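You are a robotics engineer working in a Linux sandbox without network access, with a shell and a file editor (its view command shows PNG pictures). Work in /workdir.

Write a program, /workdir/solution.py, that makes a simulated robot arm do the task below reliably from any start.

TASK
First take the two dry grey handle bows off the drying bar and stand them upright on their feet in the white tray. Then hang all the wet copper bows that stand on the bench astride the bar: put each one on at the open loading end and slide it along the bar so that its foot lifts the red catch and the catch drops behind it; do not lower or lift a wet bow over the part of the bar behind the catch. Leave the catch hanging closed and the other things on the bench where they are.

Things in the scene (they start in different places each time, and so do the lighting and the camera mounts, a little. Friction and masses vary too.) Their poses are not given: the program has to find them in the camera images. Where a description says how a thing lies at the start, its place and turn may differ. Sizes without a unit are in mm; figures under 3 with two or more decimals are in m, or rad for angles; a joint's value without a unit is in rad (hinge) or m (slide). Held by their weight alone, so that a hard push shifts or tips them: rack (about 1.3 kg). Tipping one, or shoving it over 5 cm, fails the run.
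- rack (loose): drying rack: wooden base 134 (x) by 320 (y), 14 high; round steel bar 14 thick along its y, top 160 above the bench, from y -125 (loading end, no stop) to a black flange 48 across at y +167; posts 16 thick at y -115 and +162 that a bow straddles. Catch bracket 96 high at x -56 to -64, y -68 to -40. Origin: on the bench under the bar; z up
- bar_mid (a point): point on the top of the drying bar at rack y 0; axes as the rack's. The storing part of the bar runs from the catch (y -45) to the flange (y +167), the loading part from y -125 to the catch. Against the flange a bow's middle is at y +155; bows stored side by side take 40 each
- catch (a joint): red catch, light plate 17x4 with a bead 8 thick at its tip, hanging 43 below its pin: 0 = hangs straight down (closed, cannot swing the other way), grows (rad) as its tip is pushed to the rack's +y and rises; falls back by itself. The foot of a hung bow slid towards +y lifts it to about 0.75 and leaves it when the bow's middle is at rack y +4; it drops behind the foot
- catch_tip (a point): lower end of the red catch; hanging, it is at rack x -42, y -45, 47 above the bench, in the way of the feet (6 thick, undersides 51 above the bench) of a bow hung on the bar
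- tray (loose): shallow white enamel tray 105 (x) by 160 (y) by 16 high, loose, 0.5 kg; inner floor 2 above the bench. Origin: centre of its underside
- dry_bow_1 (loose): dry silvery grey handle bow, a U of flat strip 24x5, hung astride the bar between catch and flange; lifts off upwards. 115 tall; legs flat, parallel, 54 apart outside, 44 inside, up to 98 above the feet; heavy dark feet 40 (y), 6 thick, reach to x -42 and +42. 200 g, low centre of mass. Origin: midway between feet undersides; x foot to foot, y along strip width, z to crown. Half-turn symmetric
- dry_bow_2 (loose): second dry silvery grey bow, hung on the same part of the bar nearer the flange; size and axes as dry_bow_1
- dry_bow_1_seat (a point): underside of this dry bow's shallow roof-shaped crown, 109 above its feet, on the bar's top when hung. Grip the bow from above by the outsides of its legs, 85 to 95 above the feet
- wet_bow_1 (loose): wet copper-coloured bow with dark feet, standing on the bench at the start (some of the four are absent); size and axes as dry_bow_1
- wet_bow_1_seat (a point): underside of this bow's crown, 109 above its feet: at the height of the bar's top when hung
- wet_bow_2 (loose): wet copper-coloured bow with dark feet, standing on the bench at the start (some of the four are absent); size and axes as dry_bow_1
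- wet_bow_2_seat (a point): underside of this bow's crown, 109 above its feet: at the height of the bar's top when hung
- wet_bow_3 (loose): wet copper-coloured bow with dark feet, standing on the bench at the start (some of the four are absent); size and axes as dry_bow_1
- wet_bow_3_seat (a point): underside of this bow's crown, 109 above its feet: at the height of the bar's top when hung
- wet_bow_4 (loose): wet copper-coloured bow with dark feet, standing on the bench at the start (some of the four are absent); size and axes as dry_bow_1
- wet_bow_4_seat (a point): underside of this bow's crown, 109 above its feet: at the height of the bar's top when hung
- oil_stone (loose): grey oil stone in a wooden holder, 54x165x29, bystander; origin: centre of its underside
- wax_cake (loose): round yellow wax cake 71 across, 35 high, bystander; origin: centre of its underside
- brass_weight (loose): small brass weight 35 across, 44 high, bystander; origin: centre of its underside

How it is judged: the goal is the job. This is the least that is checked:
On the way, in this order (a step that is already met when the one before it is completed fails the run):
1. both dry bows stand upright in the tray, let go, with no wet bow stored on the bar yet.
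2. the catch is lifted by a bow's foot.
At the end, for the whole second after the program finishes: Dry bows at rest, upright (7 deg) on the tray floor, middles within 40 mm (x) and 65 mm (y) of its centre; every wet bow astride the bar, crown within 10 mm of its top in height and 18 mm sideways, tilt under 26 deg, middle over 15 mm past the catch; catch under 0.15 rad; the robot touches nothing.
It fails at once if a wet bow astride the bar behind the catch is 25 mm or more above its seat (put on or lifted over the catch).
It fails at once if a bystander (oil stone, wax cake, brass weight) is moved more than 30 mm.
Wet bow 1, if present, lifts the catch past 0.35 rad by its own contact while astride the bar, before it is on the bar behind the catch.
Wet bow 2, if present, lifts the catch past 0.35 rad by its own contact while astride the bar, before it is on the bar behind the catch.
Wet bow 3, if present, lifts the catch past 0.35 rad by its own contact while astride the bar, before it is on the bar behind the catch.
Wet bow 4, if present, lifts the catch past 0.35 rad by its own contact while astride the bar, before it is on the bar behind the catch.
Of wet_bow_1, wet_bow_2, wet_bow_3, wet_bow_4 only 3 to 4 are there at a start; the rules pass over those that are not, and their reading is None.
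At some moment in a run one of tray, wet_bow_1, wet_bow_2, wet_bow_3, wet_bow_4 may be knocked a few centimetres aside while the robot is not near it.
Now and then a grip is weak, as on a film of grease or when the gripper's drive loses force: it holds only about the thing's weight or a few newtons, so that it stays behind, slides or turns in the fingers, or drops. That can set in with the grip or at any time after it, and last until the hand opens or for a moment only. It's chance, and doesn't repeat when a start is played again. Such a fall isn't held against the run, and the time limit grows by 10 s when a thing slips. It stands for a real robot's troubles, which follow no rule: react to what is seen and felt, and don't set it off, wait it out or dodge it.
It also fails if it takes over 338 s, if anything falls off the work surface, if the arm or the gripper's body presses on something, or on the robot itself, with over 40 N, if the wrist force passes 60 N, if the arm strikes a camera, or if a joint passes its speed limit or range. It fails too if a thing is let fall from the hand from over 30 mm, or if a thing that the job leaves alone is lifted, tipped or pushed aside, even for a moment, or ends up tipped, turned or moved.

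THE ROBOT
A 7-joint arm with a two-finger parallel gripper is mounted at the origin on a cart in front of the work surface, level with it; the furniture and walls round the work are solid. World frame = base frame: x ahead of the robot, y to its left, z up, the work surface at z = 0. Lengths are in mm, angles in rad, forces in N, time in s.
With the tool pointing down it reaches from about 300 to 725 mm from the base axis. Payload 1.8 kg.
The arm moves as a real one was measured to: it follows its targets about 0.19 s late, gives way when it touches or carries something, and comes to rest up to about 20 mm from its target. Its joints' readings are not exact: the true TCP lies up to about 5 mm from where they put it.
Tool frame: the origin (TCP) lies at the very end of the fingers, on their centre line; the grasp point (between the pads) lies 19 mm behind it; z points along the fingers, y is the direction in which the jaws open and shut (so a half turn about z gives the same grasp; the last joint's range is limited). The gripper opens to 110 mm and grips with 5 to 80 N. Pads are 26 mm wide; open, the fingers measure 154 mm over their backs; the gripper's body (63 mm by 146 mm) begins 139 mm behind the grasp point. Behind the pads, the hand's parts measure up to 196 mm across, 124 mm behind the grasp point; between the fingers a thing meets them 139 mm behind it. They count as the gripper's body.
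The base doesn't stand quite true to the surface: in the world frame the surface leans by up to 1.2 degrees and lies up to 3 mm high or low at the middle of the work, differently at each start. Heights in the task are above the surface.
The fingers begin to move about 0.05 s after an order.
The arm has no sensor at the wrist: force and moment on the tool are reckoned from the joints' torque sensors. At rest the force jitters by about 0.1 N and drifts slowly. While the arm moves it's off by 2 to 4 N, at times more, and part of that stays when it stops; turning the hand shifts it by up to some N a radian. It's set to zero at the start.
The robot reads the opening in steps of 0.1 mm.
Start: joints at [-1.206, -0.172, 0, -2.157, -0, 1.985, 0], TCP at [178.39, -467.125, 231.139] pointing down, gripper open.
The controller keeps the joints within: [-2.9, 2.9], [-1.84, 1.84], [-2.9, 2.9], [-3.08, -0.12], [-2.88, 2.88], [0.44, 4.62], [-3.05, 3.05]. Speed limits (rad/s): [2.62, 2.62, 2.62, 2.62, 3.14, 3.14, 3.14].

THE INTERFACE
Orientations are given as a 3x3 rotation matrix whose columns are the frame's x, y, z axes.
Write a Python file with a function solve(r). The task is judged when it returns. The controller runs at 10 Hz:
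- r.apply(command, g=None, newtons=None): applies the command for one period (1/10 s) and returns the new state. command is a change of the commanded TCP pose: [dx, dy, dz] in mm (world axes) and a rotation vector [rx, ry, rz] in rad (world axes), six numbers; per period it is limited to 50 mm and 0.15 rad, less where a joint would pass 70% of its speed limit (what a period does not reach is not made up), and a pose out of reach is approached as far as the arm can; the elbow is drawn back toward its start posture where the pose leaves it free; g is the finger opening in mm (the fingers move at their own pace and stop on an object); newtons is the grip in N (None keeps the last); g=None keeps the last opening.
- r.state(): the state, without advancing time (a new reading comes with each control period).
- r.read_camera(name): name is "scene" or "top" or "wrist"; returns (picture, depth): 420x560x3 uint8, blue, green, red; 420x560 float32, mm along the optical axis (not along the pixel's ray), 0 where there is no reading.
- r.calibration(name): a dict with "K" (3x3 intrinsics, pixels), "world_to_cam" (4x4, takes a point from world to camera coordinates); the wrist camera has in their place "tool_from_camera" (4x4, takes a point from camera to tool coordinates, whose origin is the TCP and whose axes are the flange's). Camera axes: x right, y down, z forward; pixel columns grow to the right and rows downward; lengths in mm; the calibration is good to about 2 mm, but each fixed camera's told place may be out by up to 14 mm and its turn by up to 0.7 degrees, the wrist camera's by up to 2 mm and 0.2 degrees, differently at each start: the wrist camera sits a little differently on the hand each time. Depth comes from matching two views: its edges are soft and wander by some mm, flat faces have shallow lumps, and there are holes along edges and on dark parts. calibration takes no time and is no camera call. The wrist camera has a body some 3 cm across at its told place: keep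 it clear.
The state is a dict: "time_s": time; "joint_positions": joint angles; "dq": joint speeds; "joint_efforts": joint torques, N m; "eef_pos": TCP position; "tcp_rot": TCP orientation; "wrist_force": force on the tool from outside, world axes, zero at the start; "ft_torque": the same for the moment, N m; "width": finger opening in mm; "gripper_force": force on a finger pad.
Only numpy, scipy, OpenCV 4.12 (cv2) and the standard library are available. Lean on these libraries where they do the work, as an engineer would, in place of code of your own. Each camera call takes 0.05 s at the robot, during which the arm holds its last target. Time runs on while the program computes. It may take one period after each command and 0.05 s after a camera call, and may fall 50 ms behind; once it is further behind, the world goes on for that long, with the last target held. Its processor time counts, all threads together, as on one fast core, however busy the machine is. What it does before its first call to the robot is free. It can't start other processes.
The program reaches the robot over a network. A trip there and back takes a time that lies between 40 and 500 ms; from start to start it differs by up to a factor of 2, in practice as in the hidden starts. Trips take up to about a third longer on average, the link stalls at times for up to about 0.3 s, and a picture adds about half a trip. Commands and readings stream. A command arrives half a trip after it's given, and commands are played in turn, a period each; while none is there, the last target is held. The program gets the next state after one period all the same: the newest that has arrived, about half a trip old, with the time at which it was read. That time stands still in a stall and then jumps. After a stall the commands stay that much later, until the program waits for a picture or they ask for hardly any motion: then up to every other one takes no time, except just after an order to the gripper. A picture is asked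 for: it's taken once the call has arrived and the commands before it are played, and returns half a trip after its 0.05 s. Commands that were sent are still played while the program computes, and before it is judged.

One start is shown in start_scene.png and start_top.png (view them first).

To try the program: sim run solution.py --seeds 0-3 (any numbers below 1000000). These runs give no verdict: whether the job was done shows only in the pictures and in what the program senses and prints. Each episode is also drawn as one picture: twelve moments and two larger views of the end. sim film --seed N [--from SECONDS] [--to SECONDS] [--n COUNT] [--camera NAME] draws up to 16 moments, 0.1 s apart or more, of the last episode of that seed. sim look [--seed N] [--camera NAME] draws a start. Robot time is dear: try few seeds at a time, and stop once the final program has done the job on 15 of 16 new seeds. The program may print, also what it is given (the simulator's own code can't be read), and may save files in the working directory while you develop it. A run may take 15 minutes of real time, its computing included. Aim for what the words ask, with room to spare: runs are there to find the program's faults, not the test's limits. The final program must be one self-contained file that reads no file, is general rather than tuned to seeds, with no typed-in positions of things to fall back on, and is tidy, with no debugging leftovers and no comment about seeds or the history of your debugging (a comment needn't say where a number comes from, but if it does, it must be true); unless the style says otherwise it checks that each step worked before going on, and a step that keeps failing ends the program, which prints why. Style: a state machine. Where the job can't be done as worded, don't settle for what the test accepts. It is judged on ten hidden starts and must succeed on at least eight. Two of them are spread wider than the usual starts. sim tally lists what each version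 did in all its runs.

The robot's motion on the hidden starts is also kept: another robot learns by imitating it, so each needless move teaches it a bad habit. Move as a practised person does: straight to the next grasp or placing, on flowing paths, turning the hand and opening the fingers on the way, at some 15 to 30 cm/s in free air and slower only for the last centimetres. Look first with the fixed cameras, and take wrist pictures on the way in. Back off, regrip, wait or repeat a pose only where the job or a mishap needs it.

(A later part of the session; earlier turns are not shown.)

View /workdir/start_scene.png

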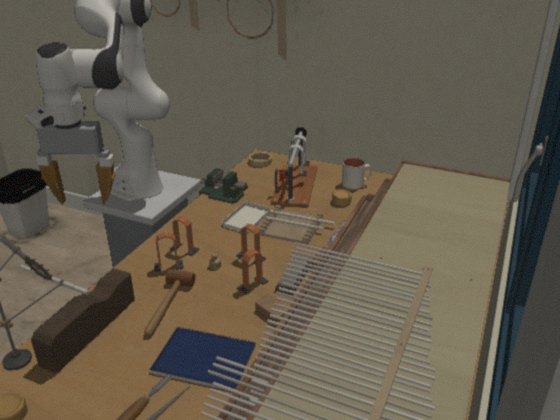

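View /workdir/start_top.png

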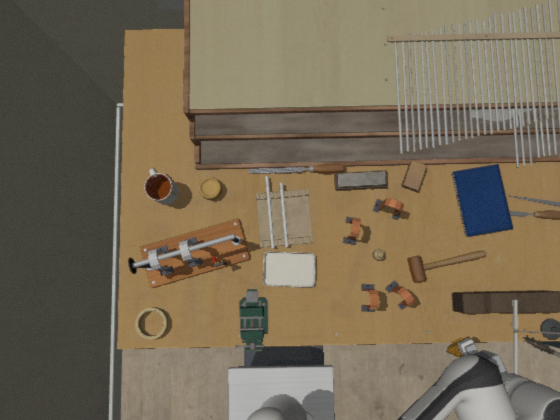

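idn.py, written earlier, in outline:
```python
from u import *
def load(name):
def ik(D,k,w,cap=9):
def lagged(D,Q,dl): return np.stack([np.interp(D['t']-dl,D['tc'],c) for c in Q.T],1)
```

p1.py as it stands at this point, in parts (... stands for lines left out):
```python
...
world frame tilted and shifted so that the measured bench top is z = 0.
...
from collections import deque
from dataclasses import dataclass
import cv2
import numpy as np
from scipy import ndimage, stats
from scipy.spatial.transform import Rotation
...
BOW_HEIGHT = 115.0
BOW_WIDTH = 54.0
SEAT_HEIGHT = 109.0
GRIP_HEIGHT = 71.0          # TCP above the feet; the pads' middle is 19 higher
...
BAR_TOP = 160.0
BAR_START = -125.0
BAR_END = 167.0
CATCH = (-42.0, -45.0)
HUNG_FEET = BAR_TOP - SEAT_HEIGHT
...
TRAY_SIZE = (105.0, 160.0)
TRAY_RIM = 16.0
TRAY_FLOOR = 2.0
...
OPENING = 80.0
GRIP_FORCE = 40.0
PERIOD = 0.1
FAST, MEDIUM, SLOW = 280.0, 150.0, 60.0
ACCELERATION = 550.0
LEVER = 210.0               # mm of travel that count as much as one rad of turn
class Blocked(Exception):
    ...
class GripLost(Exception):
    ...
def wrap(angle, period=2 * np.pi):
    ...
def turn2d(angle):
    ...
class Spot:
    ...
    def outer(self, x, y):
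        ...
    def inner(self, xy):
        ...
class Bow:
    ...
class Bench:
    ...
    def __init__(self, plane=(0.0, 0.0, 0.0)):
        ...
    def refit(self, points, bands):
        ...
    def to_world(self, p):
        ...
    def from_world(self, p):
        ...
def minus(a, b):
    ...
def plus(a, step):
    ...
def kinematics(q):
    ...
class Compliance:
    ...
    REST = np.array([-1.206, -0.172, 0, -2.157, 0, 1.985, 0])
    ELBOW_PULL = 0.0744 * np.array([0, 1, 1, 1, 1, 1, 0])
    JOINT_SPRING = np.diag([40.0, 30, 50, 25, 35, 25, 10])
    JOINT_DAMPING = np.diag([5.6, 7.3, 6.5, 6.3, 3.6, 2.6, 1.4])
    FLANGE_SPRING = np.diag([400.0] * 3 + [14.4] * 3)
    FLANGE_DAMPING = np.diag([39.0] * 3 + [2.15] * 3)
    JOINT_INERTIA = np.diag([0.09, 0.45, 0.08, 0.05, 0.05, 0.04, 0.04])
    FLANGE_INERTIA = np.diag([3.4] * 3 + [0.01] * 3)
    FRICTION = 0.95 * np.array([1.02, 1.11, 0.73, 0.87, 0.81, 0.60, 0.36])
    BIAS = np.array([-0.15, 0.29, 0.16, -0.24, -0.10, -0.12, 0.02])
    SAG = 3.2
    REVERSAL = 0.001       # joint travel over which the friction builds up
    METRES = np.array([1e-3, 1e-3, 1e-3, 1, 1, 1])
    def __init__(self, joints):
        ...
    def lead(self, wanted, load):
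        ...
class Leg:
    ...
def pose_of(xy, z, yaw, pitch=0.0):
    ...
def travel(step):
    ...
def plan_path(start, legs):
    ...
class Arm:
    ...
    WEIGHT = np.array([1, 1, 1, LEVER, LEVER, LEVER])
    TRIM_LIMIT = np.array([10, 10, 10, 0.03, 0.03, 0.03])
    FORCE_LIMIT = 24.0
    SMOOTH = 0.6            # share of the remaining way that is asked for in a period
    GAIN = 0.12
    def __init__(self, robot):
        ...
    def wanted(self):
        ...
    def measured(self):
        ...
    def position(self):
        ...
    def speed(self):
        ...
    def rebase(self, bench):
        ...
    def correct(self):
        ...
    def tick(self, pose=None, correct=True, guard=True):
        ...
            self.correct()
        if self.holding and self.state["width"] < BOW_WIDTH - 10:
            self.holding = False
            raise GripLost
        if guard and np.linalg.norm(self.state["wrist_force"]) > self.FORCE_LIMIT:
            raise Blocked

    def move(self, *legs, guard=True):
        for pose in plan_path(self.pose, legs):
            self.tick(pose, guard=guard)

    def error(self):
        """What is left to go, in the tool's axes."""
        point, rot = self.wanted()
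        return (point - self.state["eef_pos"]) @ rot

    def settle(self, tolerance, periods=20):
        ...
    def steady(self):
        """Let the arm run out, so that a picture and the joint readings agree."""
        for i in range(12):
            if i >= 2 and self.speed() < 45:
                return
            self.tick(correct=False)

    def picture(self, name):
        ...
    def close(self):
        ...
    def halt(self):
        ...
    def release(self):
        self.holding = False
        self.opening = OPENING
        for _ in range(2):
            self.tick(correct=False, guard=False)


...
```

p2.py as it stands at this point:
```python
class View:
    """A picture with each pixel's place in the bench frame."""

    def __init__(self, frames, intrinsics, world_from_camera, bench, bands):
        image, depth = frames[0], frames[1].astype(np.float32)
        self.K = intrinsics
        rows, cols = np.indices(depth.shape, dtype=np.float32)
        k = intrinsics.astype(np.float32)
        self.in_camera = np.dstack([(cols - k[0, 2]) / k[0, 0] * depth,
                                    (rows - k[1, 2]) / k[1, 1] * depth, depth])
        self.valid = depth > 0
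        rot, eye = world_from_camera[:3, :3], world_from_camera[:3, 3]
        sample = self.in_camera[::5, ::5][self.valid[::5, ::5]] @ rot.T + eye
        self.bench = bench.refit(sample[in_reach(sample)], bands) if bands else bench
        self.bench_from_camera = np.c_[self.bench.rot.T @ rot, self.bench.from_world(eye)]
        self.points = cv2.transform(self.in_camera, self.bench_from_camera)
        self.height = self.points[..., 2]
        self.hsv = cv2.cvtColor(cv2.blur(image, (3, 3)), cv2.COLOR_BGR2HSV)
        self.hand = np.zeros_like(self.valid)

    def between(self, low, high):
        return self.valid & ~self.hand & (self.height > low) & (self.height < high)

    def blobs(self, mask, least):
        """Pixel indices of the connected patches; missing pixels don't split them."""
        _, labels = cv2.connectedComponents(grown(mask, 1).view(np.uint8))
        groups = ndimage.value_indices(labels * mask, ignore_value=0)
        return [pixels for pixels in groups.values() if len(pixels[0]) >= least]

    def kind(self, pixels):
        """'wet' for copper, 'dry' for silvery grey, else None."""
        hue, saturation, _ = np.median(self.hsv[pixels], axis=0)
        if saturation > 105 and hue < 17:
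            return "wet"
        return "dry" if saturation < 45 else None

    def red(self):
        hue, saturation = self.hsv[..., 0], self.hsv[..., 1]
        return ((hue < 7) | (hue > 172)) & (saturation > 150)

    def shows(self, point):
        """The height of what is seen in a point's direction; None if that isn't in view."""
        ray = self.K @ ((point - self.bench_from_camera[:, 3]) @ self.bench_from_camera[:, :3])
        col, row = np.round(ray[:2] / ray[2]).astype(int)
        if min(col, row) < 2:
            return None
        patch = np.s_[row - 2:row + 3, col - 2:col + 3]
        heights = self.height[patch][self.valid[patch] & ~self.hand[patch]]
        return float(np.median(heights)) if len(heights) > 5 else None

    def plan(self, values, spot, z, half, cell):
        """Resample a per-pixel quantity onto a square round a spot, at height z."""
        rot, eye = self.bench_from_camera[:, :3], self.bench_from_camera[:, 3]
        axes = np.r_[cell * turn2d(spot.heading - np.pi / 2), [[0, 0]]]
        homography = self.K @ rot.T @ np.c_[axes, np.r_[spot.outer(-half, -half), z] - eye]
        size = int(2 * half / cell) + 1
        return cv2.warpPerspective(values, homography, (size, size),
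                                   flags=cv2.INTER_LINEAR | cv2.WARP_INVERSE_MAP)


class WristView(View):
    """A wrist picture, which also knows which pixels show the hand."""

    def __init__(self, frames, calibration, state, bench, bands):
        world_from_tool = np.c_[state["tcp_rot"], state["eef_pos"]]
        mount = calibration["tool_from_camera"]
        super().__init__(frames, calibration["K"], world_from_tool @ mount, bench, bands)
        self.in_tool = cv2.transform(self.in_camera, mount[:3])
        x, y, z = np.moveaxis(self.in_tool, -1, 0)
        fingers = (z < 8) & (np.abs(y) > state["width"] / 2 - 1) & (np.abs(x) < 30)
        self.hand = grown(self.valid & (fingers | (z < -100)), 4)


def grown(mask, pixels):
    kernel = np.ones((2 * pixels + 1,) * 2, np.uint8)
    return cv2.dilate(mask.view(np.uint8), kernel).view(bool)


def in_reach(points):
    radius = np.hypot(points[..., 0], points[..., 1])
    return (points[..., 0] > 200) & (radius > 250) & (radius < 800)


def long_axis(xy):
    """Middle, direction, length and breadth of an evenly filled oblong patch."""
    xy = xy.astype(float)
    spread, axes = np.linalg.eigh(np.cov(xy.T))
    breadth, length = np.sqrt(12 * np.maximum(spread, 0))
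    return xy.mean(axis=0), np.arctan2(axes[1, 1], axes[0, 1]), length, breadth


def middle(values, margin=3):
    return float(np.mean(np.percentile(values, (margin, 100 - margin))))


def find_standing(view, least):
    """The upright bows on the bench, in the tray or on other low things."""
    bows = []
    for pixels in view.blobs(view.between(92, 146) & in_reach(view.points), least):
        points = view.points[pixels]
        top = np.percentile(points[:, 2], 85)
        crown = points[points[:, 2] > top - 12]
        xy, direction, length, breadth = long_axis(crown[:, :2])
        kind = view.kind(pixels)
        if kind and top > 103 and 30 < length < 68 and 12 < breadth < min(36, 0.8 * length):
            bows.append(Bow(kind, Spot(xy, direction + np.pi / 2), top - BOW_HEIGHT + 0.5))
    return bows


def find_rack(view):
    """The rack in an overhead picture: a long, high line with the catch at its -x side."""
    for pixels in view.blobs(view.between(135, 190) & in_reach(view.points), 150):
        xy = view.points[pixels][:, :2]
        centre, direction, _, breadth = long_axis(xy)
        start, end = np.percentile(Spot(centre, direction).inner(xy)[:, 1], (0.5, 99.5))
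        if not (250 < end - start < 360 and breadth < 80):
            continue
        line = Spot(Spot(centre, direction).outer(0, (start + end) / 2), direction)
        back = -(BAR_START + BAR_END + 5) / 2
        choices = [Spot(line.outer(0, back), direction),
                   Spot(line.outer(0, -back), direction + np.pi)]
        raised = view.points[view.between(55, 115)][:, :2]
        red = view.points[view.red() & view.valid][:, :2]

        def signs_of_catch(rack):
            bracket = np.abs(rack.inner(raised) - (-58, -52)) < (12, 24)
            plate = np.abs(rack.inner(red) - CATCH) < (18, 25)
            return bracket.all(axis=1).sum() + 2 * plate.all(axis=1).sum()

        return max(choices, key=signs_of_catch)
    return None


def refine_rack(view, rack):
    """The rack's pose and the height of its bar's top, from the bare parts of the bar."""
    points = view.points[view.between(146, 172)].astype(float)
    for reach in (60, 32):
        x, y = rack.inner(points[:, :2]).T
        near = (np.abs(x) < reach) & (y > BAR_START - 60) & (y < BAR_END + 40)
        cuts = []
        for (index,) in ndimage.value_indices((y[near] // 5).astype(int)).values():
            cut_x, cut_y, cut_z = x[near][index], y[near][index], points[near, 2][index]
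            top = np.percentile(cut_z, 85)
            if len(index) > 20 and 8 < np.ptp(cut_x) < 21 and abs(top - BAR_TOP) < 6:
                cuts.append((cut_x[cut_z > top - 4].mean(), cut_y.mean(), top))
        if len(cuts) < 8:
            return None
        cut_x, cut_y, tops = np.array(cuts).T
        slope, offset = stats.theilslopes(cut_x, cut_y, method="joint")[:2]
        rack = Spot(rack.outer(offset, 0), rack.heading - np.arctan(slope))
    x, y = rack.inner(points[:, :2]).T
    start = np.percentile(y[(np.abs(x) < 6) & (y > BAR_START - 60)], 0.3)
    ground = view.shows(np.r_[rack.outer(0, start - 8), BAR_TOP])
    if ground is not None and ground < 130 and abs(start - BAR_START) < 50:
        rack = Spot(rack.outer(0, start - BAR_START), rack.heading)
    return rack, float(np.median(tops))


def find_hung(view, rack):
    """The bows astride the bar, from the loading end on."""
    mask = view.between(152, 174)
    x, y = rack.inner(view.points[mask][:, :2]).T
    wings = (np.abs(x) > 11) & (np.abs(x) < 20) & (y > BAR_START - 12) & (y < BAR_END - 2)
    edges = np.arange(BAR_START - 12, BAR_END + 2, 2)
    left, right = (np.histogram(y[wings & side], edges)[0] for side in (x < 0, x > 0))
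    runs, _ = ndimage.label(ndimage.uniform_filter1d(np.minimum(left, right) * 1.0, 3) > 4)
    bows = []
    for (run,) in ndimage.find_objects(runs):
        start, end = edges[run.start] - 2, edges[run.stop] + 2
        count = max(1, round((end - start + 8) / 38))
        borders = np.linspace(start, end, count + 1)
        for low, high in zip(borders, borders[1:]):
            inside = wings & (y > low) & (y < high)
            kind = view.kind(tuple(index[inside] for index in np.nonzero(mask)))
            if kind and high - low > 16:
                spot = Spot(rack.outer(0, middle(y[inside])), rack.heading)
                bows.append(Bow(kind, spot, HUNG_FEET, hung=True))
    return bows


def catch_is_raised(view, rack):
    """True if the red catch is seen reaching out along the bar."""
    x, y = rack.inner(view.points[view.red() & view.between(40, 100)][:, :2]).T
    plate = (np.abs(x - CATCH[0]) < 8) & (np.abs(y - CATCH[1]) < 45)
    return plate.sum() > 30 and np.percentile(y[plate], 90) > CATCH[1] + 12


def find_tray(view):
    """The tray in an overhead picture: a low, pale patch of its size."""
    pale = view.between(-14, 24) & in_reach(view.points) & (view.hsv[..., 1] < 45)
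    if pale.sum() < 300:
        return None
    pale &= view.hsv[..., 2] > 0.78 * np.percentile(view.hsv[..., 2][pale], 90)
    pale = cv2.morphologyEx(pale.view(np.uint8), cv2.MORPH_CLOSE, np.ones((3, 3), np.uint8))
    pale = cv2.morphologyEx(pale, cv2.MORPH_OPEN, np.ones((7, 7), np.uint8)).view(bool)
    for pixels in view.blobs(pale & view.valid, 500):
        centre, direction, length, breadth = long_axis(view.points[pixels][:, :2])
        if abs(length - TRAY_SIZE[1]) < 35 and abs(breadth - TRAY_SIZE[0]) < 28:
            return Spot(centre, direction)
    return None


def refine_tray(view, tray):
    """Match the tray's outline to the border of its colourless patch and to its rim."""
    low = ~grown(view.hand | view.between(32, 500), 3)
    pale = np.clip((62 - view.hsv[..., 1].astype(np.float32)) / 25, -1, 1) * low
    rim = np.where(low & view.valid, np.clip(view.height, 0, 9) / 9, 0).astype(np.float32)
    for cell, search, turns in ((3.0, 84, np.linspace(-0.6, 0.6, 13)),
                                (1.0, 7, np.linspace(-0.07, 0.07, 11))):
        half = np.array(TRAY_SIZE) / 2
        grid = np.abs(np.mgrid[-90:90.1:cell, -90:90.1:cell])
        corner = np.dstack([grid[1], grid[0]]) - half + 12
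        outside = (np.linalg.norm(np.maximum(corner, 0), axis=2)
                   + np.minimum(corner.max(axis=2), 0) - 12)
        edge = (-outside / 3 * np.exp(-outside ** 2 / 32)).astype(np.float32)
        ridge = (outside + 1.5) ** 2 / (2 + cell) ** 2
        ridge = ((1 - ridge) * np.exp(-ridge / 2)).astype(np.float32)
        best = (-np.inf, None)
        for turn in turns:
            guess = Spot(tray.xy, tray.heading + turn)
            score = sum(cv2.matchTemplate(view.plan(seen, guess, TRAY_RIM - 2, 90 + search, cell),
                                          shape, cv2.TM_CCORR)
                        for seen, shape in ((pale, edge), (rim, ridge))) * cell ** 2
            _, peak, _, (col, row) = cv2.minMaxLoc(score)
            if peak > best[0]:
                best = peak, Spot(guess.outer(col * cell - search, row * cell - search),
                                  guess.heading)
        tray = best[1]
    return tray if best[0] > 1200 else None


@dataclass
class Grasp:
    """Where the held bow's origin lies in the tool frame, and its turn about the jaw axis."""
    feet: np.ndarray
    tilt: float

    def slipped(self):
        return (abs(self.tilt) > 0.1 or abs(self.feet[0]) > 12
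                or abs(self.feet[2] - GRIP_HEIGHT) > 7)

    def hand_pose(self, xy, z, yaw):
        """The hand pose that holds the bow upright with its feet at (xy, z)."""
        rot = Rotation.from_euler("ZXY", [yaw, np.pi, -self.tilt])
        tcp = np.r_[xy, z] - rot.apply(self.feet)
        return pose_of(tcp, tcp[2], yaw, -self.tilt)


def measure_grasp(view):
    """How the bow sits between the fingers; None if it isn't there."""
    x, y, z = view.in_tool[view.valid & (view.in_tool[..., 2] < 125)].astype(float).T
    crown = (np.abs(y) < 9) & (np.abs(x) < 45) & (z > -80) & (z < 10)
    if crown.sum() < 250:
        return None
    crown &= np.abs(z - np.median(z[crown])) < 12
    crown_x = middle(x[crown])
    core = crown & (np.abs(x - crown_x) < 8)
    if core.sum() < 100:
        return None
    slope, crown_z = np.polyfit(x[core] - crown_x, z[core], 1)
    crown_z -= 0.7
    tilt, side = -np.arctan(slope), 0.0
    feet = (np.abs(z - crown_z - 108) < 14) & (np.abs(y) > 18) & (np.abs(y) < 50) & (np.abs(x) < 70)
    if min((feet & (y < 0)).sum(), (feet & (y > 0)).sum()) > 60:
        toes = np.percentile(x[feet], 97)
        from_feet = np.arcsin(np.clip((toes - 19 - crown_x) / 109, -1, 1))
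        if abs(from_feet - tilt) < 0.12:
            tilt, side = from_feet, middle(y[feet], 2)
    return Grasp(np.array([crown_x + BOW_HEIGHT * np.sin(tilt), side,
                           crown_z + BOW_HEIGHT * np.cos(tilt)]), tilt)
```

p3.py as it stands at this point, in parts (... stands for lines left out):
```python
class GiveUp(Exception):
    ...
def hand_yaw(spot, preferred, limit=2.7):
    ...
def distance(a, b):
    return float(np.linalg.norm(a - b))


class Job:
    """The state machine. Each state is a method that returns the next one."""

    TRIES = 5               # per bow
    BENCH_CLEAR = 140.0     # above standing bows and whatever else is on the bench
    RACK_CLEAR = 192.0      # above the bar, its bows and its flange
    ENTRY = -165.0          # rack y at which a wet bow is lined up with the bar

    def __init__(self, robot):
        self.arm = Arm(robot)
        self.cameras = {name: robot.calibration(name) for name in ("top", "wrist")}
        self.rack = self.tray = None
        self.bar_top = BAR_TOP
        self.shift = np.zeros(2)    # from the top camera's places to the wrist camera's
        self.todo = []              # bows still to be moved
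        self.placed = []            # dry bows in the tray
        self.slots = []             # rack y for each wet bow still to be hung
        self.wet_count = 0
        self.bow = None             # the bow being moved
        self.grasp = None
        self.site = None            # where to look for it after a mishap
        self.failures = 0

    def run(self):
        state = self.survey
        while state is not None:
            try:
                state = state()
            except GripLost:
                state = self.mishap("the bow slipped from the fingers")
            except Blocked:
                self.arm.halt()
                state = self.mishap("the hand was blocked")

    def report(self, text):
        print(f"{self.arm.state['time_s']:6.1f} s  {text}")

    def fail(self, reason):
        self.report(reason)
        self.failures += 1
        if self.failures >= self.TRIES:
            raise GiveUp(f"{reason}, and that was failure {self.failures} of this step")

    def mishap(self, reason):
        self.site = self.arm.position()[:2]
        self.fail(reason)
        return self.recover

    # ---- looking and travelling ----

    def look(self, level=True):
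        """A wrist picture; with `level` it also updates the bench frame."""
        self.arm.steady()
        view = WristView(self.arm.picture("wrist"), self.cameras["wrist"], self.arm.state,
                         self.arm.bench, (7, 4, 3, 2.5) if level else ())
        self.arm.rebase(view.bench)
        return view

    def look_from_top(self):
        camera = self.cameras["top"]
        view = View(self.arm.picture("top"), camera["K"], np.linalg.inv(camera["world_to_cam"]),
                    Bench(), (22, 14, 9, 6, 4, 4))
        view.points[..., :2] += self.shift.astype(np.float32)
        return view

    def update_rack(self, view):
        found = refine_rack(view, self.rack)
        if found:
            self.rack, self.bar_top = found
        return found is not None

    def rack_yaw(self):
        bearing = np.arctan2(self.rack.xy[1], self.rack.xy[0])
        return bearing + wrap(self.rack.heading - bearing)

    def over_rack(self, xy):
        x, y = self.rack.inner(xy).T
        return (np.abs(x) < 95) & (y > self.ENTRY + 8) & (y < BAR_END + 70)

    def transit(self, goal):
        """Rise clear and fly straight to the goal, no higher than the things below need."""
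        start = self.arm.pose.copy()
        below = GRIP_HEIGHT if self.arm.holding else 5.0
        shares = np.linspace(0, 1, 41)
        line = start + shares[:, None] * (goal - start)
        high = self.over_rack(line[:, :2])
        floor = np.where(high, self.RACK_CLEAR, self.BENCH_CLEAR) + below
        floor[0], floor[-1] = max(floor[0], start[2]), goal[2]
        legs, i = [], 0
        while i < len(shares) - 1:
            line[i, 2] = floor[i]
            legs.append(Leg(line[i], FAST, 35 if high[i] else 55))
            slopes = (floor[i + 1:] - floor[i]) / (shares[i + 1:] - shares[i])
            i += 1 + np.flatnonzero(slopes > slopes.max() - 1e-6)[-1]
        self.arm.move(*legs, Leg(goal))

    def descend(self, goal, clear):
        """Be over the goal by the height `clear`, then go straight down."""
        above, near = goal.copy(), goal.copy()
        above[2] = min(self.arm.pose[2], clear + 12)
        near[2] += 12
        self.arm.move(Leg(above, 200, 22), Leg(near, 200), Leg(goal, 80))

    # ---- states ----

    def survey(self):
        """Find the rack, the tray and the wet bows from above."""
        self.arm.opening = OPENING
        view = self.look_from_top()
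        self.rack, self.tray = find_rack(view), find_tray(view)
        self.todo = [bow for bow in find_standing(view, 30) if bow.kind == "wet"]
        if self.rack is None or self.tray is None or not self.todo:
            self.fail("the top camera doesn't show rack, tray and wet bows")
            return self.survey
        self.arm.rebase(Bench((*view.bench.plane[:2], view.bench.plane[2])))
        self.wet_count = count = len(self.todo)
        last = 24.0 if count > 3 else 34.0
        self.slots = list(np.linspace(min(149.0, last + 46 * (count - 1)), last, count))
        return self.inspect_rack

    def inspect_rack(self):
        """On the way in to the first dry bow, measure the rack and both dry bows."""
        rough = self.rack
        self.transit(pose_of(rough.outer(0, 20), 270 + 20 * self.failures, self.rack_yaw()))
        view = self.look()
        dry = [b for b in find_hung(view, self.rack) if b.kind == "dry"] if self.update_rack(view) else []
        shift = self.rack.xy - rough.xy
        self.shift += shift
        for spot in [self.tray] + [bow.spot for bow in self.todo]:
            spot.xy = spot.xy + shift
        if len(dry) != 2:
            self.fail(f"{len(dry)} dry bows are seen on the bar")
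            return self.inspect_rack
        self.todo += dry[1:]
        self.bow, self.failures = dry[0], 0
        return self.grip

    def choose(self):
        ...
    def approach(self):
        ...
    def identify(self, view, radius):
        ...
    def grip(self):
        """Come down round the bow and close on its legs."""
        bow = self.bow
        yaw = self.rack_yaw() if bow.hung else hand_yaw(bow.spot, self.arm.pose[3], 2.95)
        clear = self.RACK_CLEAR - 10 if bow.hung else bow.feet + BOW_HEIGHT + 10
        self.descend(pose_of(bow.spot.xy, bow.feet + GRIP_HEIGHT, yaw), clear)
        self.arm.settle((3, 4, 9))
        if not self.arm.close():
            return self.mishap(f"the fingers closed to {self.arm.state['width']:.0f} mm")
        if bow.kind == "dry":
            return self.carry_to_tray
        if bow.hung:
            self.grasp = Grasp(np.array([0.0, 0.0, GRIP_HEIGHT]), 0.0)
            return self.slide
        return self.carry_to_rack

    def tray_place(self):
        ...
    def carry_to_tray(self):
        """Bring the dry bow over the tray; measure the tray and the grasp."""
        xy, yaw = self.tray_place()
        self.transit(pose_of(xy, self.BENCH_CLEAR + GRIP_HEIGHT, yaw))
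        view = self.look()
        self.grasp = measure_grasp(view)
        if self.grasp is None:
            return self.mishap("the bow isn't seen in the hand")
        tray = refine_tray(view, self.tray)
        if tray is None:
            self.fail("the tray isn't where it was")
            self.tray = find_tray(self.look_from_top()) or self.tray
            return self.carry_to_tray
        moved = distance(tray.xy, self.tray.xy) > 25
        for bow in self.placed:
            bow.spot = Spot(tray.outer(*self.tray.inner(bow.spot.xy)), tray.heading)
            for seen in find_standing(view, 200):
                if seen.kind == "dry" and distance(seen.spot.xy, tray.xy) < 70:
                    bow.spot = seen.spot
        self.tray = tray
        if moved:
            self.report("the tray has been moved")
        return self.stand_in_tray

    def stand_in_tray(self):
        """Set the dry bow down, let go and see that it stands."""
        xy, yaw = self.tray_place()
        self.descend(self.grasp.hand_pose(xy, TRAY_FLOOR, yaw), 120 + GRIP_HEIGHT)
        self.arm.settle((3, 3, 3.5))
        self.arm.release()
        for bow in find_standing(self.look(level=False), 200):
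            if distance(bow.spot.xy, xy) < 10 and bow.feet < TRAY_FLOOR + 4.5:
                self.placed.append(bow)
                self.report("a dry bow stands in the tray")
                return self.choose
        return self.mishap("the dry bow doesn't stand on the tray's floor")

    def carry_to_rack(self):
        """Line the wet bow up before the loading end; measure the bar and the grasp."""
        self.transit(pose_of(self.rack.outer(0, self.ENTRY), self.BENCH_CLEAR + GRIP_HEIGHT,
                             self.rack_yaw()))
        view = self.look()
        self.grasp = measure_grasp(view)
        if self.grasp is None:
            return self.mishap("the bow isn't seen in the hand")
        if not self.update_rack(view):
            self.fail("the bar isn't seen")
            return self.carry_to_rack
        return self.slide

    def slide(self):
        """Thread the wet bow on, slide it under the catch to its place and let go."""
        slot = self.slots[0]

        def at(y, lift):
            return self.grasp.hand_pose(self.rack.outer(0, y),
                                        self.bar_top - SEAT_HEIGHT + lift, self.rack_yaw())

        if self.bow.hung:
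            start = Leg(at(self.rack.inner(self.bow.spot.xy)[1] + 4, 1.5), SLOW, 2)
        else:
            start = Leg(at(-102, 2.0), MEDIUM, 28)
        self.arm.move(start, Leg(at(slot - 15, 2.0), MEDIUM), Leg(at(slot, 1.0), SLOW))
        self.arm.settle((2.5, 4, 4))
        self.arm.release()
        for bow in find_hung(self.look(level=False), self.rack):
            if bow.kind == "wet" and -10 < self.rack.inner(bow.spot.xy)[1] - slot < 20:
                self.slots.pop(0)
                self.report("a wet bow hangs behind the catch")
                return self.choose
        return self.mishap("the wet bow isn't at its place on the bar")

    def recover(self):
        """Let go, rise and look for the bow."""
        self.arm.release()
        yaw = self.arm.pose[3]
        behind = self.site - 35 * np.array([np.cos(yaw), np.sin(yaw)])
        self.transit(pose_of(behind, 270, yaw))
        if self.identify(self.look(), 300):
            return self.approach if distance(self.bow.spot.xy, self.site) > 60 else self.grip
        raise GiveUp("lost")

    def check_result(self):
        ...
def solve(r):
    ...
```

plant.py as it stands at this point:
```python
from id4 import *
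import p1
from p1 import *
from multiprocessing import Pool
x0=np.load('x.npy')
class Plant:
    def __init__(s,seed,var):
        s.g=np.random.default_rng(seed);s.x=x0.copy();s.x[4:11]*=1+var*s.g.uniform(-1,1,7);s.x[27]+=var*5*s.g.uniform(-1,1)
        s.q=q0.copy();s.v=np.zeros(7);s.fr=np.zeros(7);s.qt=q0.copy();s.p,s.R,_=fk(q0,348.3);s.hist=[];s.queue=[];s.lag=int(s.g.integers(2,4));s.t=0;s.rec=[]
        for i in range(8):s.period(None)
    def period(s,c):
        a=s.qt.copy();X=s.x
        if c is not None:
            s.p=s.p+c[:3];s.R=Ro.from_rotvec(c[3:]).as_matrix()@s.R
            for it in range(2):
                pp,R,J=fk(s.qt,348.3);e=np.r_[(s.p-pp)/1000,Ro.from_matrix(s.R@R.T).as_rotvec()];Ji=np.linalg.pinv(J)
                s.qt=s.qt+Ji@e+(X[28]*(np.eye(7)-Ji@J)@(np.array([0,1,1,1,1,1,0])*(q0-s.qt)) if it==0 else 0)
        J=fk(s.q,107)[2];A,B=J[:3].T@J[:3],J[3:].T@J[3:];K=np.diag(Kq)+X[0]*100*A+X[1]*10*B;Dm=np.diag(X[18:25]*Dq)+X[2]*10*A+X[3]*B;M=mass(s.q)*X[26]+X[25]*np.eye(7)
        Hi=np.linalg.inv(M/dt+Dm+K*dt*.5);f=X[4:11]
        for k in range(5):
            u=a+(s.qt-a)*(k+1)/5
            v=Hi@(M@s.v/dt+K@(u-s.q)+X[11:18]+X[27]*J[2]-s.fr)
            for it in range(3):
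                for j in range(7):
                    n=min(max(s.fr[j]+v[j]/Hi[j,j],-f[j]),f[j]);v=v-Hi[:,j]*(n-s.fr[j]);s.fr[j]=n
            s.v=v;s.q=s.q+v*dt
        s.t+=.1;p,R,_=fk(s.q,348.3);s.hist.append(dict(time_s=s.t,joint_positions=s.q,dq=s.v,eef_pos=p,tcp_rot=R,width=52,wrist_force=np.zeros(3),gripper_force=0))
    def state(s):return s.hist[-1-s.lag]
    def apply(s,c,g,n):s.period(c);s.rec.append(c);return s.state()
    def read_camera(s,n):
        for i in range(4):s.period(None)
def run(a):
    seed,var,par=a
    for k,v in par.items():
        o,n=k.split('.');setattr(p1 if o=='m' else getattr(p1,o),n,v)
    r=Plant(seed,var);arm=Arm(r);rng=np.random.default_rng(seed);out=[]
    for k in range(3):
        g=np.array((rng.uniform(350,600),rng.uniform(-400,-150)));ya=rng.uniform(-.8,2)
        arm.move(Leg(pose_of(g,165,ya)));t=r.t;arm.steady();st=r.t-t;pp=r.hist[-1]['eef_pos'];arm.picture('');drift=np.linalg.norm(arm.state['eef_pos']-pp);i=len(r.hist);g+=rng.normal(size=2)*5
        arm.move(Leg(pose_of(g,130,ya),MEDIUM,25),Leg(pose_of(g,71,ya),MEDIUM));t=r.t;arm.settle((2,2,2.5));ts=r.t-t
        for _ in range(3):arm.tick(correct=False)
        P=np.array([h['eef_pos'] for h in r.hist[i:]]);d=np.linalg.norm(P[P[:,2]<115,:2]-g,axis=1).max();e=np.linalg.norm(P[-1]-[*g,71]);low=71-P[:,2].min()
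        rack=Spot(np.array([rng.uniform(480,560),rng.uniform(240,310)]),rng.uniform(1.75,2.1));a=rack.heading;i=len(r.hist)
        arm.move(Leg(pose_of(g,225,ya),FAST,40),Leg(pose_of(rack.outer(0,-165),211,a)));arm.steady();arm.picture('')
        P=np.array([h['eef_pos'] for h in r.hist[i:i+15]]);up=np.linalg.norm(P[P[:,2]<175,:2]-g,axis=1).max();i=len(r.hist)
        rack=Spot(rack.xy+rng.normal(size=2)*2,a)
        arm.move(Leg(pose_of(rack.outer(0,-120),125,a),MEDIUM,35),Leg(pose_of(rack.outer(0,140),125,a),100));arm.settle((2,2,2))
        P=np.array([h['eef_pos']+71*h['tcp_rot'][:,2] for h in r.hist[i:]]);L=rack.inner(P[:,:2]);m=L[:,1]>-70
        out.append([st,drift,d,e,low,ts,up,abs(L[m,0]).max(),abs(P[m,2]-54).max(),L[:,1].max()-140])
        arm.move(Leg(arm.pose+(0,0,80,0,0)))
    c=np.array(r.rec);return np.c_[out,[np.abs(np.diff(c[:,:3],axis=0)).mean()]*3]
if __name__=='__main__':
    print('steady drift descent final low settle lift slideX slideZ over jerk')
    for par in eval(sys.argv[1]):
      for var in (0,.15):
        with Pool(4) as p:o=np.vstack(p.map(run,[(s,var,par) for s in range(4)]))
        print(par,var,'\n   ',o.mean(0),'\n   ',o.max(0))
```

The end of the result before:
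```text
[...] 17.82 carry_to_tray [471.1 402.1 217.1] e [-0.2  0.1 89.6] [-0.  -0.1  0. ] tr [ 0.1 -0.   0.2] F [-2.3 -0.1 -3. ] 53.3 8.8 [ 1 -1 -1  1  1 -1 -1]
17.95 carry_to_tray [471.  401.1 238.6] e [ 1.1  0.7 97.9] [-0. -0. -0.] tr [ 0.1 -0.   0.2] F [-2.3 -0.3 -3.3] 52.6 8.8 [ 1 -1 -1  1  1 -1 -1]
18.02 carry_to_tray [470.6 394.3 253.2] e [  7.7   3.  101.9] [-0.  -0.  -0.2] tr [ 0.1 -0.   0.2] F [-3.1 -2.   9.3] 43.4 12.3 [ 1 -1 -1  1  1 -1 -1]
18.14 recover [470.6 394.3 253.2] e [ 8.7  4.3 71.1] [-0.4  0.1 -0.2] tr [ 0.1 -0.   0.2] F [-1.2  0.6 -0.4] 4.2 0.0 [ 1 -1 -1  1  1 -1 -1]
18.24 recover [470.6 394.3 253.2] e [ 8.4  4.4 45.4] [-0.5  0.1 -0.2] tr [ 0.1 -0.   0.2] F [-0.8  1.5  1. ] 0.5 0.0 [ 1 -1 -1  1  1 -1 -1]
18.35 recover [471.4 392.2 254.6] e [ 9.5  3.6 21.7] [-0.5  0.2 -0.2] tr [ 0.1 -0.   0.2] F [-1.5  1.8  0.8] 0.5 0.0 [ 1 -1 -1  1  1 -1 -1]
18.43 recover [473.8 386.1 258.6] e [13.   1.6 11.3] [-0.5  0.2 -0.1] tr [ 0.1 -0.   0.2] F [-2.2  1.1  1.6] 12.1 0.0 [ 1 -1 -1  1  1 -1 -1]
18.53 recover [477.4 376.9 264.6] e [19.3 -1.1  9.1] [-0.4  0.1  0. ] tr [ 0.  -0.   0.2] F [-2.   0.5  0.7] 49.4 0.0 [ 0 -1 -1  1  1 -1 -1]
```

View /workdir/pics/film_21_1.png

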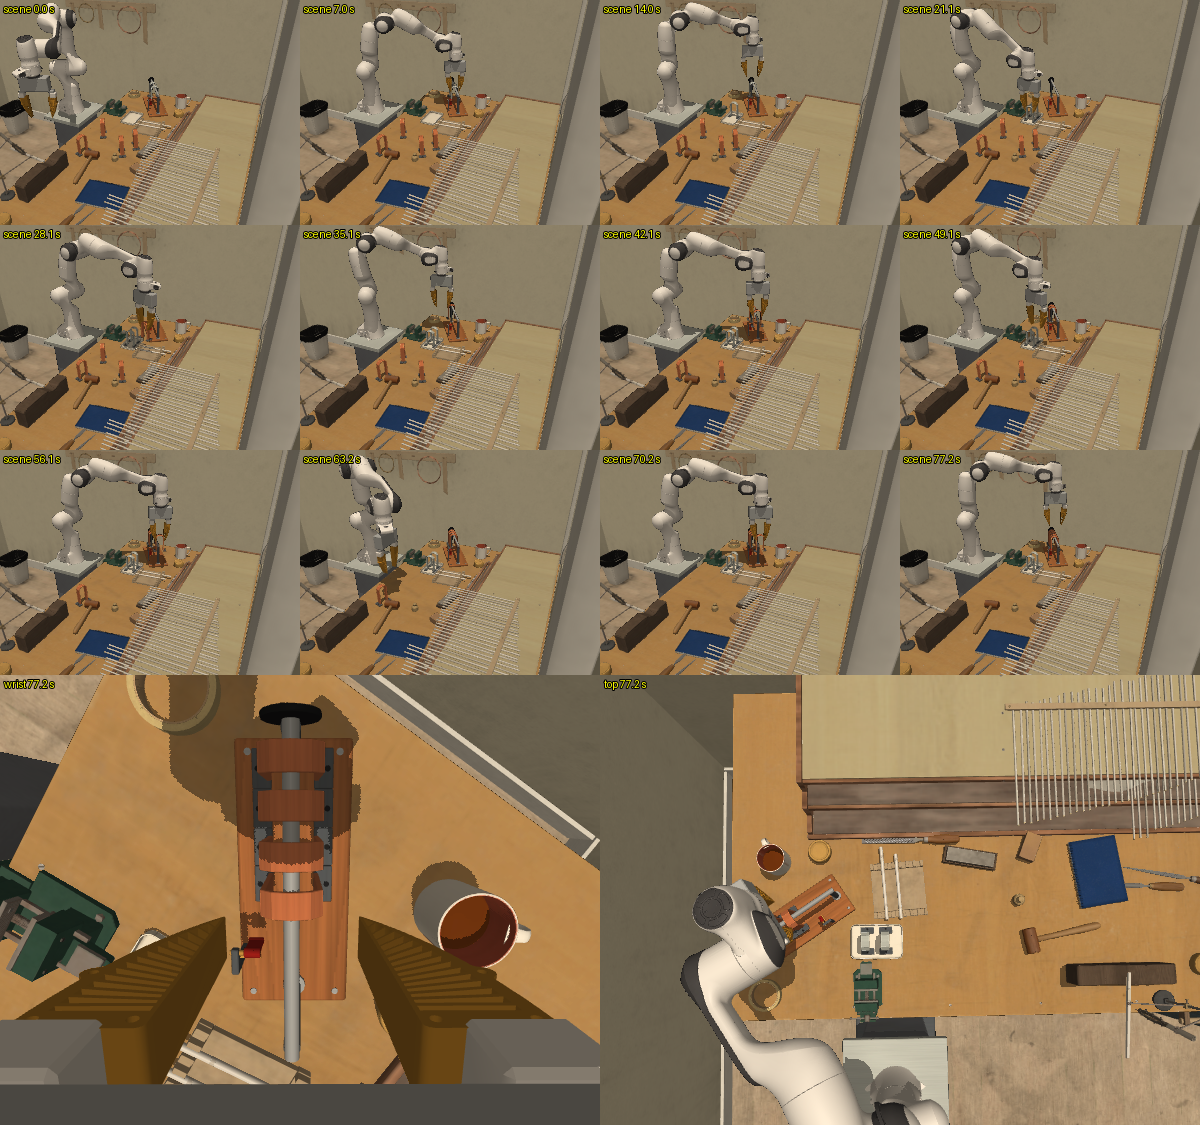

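```bash
cd /workdir; cat > tl.py <<'E'
from idn import *
import sys
d=pickle.load(open(f'data/r{sys.argv[1]}.pkl','rb'));log=d['log'];t=np.array([l['s']['time_s'] for l in log]);ts=np.arange(float(sys.argv[2]),float(sys.argv[3]),.05)
P=np.array([l['s']['eef_pos'] for l in log]);sp=np.array([np.linalg.norm((fk(l['s']['joint_positions'],348.3)[2]@l['s']['dq'])[:3])*1000 for l in log])
I=lambda y:np.interp(ts,t,y)
plot([[I(sp)],[I(P[:,2])],[I(P[:,0]),I(P[:,1])],[I([l['s']['width'] for l in log])],[I([np.degrees(l['s']['joint_positions'][6]) for l in log])],[I([l['c'][k] for l in log]) for k in range(3)]])
last=None
for l in log:
    if l['tag']!=last:print(l['tag'],round(l['s']['time_s'],1),end='; ');last=l['tag']
E
python3 tl.py 92615 0 52
```

View /workdir/a.png

```text
inspect_rack 0.4; grip 4.8; carry_to_tray 6.9; stand_in_tray 10.3; approach 12.7; grip 15.9; carry_to_tray 17.7; stand_in_tray 21.5; approach 23.9; grip 27.0; carry_to_rack 28.8; slide 32.5; approach 36.6; grip 41.1; carry_to_rack 42.8; slide 46.8; approach 50.7; grip 55.4; carry_to_rack 57.3; slide 61.0; approach 64.7; grip 69.5; carry_to_rack 71.2; slide 75.5; check_result 78.8;
```

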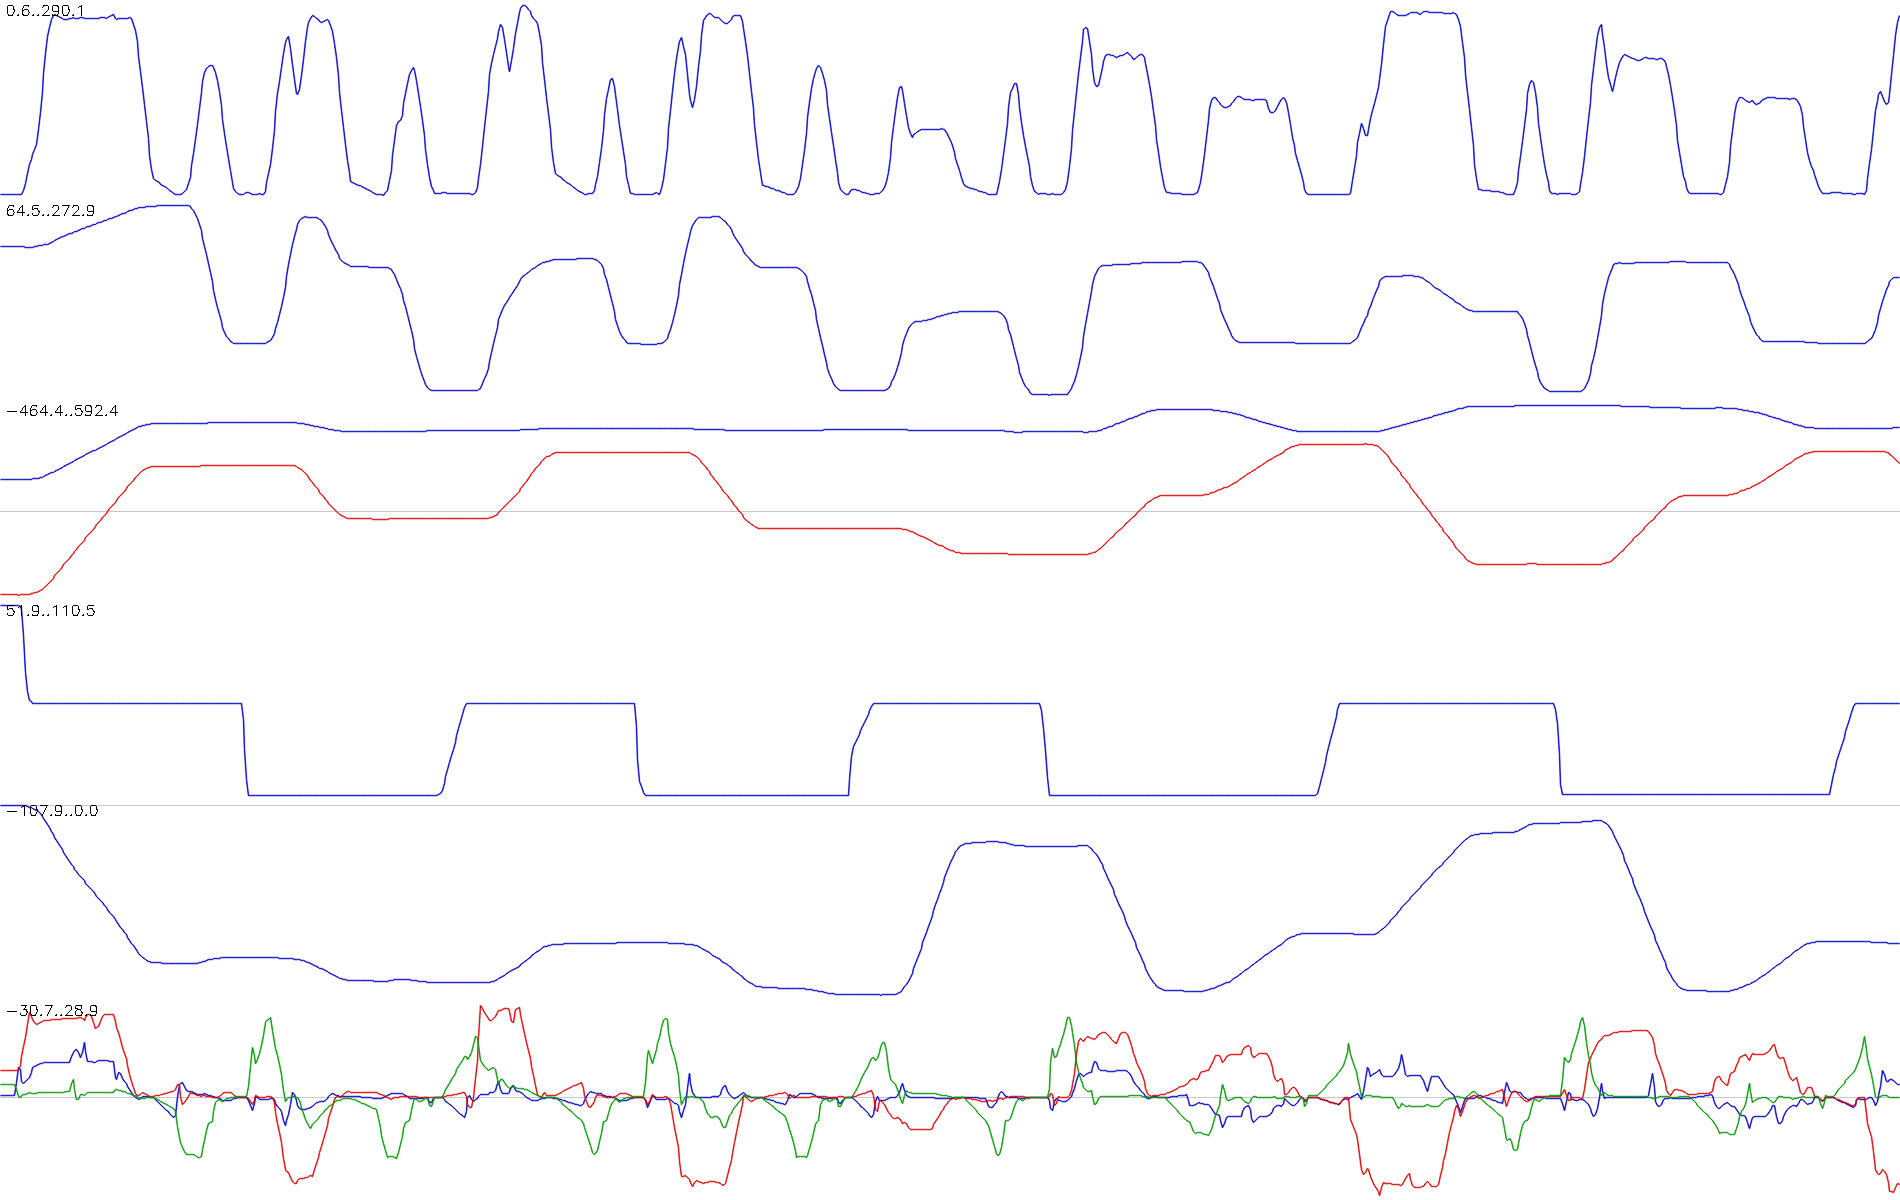

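```bash
cd /workdir; python3 - <<'E'
def rep(s,a,b):
    assert s.count(a)==1,a
    return s.replace(a,b)
s=open('p1.py').read()
s=rep(s,'''def wrap(''','''class WeakGrip(Exception):
    """The pads press with much less than the ordered force."""


def wrap(''')
s=rep(s,'''    def move(self, *legs, guard=True):
        for pose in plan_path(self.pose, legs):
            self.tick(pose, guard=guard)
''','''    def move(self, *legs, guard=True, watch=None):
        for pose in plan_path(self.pose, legs):
            self.tick(pose, guard=guard)
            if watch:
                watch()
''')
s=rep(s,"if i >= 2 and self.speed() < 45:","if i >= 3 and self.speed() < 100:")
open('p1.py','w').write(s)
s=open('p2.py').read()
s=rep(s,'''def refine_rack(view, rack):
    """The rack's pose and the height of its bar's top, from the bare parts of the bar."""''','''def refine_rack(view, rack):
    """From the bare bar: the rack's pose, the bar's height and whether its end was seen."""''')
s=rep(s,'''    if ground is not None and ground < 130 and abs(start - BAR_START) < 50:
        rack = Spot(rack.outer(0, start - BAR_START), rack.heading)
    return rack, float(np.median(tops))''','''    end_seen = ground is not None and ground < 130 and abs(start - BAR_START) < 55
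    if end_seen:
        rack = Spot(rack.outer(0, start - BAR_START), rack.heading)
    return rack, float(np.median(tops)), end_seen''')
open('p2.py','w').write(s)

s=open('p3.py').read()
s=rep(s,'''    def update_rack(self, view):
        found = refine_rack(view, self.rack)
        if found:
            self.rack, self.bar_top = found
        return found is not None
''','''    def update_rack(self, view):
        """Measure the rack; True if the picture fixed its place along the bar too."""
        found = refine_rack(view, self.rack)
        if found is None:
            return False
        self.rack, self.bar_top, end_seen = found
        return end_seen
''')
s=rep(s,"    def transit(self, goal):","    def transit(self, goal, watch=None):")
s=rep(s,"self.arm.move(*legs, Leg(goal))","self.arm.move(*legs, Leg(goal), watch=watch)")
s=rep(s,"        self.arm.rebase(Bench((*view.bench.plane[:2], view.bench.plane[2])))","        self.arm.rebase(view.bench)")
s=rep(s,'''        self.transit(pose_of(rough.outer(0, 20), 270 + 20 * self.failures, self.rack_yaw()))
        view = self.look()
        dry = [b for b in find_hung(view, self.rack) if b.kind == "dry"] if self.update_rack(view) else []
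''','''        self.transit(pose_of(rough.outer(0, 10), 290 + 25 * self.failures, self.rack_yaw()))
        view = self.look()
        measured = self.update_rack(view)
        dry = [bow for bow in find_hung(view, self.rack) if bow.kind == "dry"]
''')
s=rep(s,'''        if len(dry) != 2:
            self.fail(f"{len(dry)} dry bows are seen on the bar")''','''        if not measured or len(dry) != 2:
            self.fail("the whole bar with its two dry bows isn't seen")''')
s=rep(s,'''        if bow.kind == "dry":
            return self.carry_to_tray
''','''        self.picked = self.arm.pose.copy()
        if bow.kind == "dry":
            if bow.hung:
                self.bar_point = bow.spot.xy
            return self.carry_to_tray
''')
s=rep(s,'''        self.site = None            #''','''        self.picked = None          # the hand's pose when it gripped that bow
        self.site = None            #''')
s=rep(s,'''        self.shift = np.zeros(2)''','''        self.bar_point = None       # a point of the bar, measured from right above it
        self.drift = None           # see `carry_to_rack`
        self.shift = np.zeros(2)''')
s=rep(s,'''            self.fail("the bar isn't seen")
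            return self.carry_to_rack
''','''            self.fail("the bar's loading end isn't seen")
            return self.carry_to_rack
        if self.drift is None:
            # The joint readings' error changes along the bar, so a point of it that was
            # measured from above lies a little beside the line that is seen from here.
            x, y = self.rack.inner(self.bar_point)
            self.drift = float(np.clip(x / max(y - self.ENTRY, 150), -0.025, 0.025))
''')
s=rep(s,'''            return self.grasp.hand_pose(self.rack.outer(0, y),
''','''            aside = 0.0 if self.bow.hung else self.drift * (y - self.ENTRY)
            return self.grasp.hand_pose(self.rack.outer(aside, y),
''')
s=rep(s,'''        self.transit(pose_of(xy, self.BENCH_CLEAR + GRIP_HEIGHT, yaw))
''','''        self.transit(pose_of(xy, self.BENCH_CLEAR + GRIP_HEIGHT, yaw), self.watch_grip)
''')
s=rep(s,'''                             self.rack_yaw()))
        view = self.look()
        self.grasp''','''                             self.rack_yaw()), self.watch_grip)
        view = self.look()
        self.grasp''')
s=rep(s,'''            except Blocked:''','''            except WeakGrip:
                state = self.put_back
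            except Blocked:''')
s=rep(s,'''    # ---- states ----
''','''    def watch_grip(self):
        """A weak grip is worth renewing as long as the bow is above its old place."""
        if (self.arm.state["gripper_force"] < 0.4 * GRIP_FORCE
                and distance(self.arm.pose[:2], self.picked[:2]) < 6):
            raise WeakGrip

    # ---- states ----
''')
s=rep(s,'''    def recover(self):''','''    def put_back(self):
        """Lower a weakly held bow to where it came from, to grip it anew."""
        self.fail("the grip is weak")
        self.site = self.bow.spot.xy
        self.arm.move(Leg(self.picked + (0, 0, 2, 0, 0), MEDIUM))
        self.arm.settle((4, 4, 4), 8)
        self.arm.release()
        return self.grip if self.identify(self.look(settled=True), 25) else self.recover

    def recover(self):''')
s=rep(s,'''    def look(self, level=True):
        """A wrist picture; with `level` it also updates the bench frame."""
        self.arm.steady()
''','''    def look(self, settled=False):
        """A wrist picture. One taken on the way in also updates the bench frame."""
        if not settled:
            self.arm.steady()
''')
s=rep(s,"(7, 4, 3, 2.5) if level else ()","() if settled else (7, 4, 3, 2.5)")
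s=s.replace("self.look(level=False)","self.look(settled=True)")
open('p3.py','w').write(s)
s=open('p1.py').read()
s=rep(s,"        for _ in range(2):\n            self.tick(correct=False, guard=False)","        for _ in range(3):\n            self.tick(correct=False, guard=False)")
open('p1.py','w').write(s)
E
cat > h1.py <<'E'
_H=dict(n=0,done=set(),t=0,when=0)
_J=[None];_ji=Job.__init__
def _jinit(self,r):_ji(self,r);_J[0]=self
Job.__init__=_jinit
_rng=np.random.default_rng(1)
def _hook(s,g,n):
    j=_J[0]
    if j is None or j.picked is None: return g,n
    key=len(j.placed)*10+len(j.slots)
    if _H['t']>0:_H['t']-=1;return 70.,n
    if j.arm.holding and _TAG[0].startswith('carry') and key not in _H['done']:
        goal=j.tray.xy if j.bow.kind=='dry' else j.rack.outer(0,-165)
        if not _H['when']:_H['when']=np.random.default_rng(int(j.rack.xy[0]*100)+key).uniform(.35,.95)
        if distance(j.arm.pose[:2],j.picked[:2])>_H['when']*distance(goal,j.picked[:2]):
            _H['done'].add(key);_H['t']=2;_H['when']=0;print('   DROP',j.bow.kind,j.arm.pose[:3].round());return 70.,n
    return g,n
E
sh mk h1.py; sim run t.py --seeds 4-7 | grep -v grasp
```

```text
seed 4: ran (13.02 s)
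  peaks (forces smoothed over 0.04 s; joint_speed as a share of its limit): {'wrist_N': 3.62, 'joint_speed': 0.29}
  printed:
       DROP dry [462.  72. 238.]
       9.7 s  the bow slipped from the fingers
      11.6 s  giving up: lost
    REC 67648
seed 5: ran (12.55 s)
  peaks (forces smoothed over 0.04 s; joint_speed as a share of its limit): {'wrist_N': 4.71, 'joint_speed': 0.24}
  printed:
       DROP dry [456.  61. 256.]
       9.2 s  the bow slipped from the fingers
      11.1 s  giving up: lost
    REC 87546
seed 6: ran (11.88 s)
  peaks (forces smoothed over 0.04 s; joint_speed as a share of its limit): {'wrist_N': 3.99, 'joint_speed': 0.26}
  printed:
       DROP dry [467.  35. 243.]
       8.8 s  the bow slipped from the fingers
      10.5 s  giving up: lost
    REC 12197
seed 7: ran (31.68 s, 0.08 s of it while the program computed)
  peaks (forces smoothed over 0.04 s; joint_speed as a share of its limit): {'wrist_N': 4.43, 'joint_speed': 0.24}
  printed:
       DROP dry [443.  26. 241.]
       9.7 s  the bow slipped from the fingers
      20.5 s  a dry bow stands in the tray
       DROP dry [447. 166. 263.]
      27.9 s  the bow slipped from the fingers
      30.2 s  giving up: lost
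    REC 67125
seed 4 drawn, picture: /workdir/pics/film_25_4.png
seed 5 drawn, picture: /workdir/pics/film_25_5.png
seed 6 drawn, picture: /workdir/pics/film_25_6.png
seed 7 drawn, picture: /workdir/pics/film_25_7.png
4 run
```

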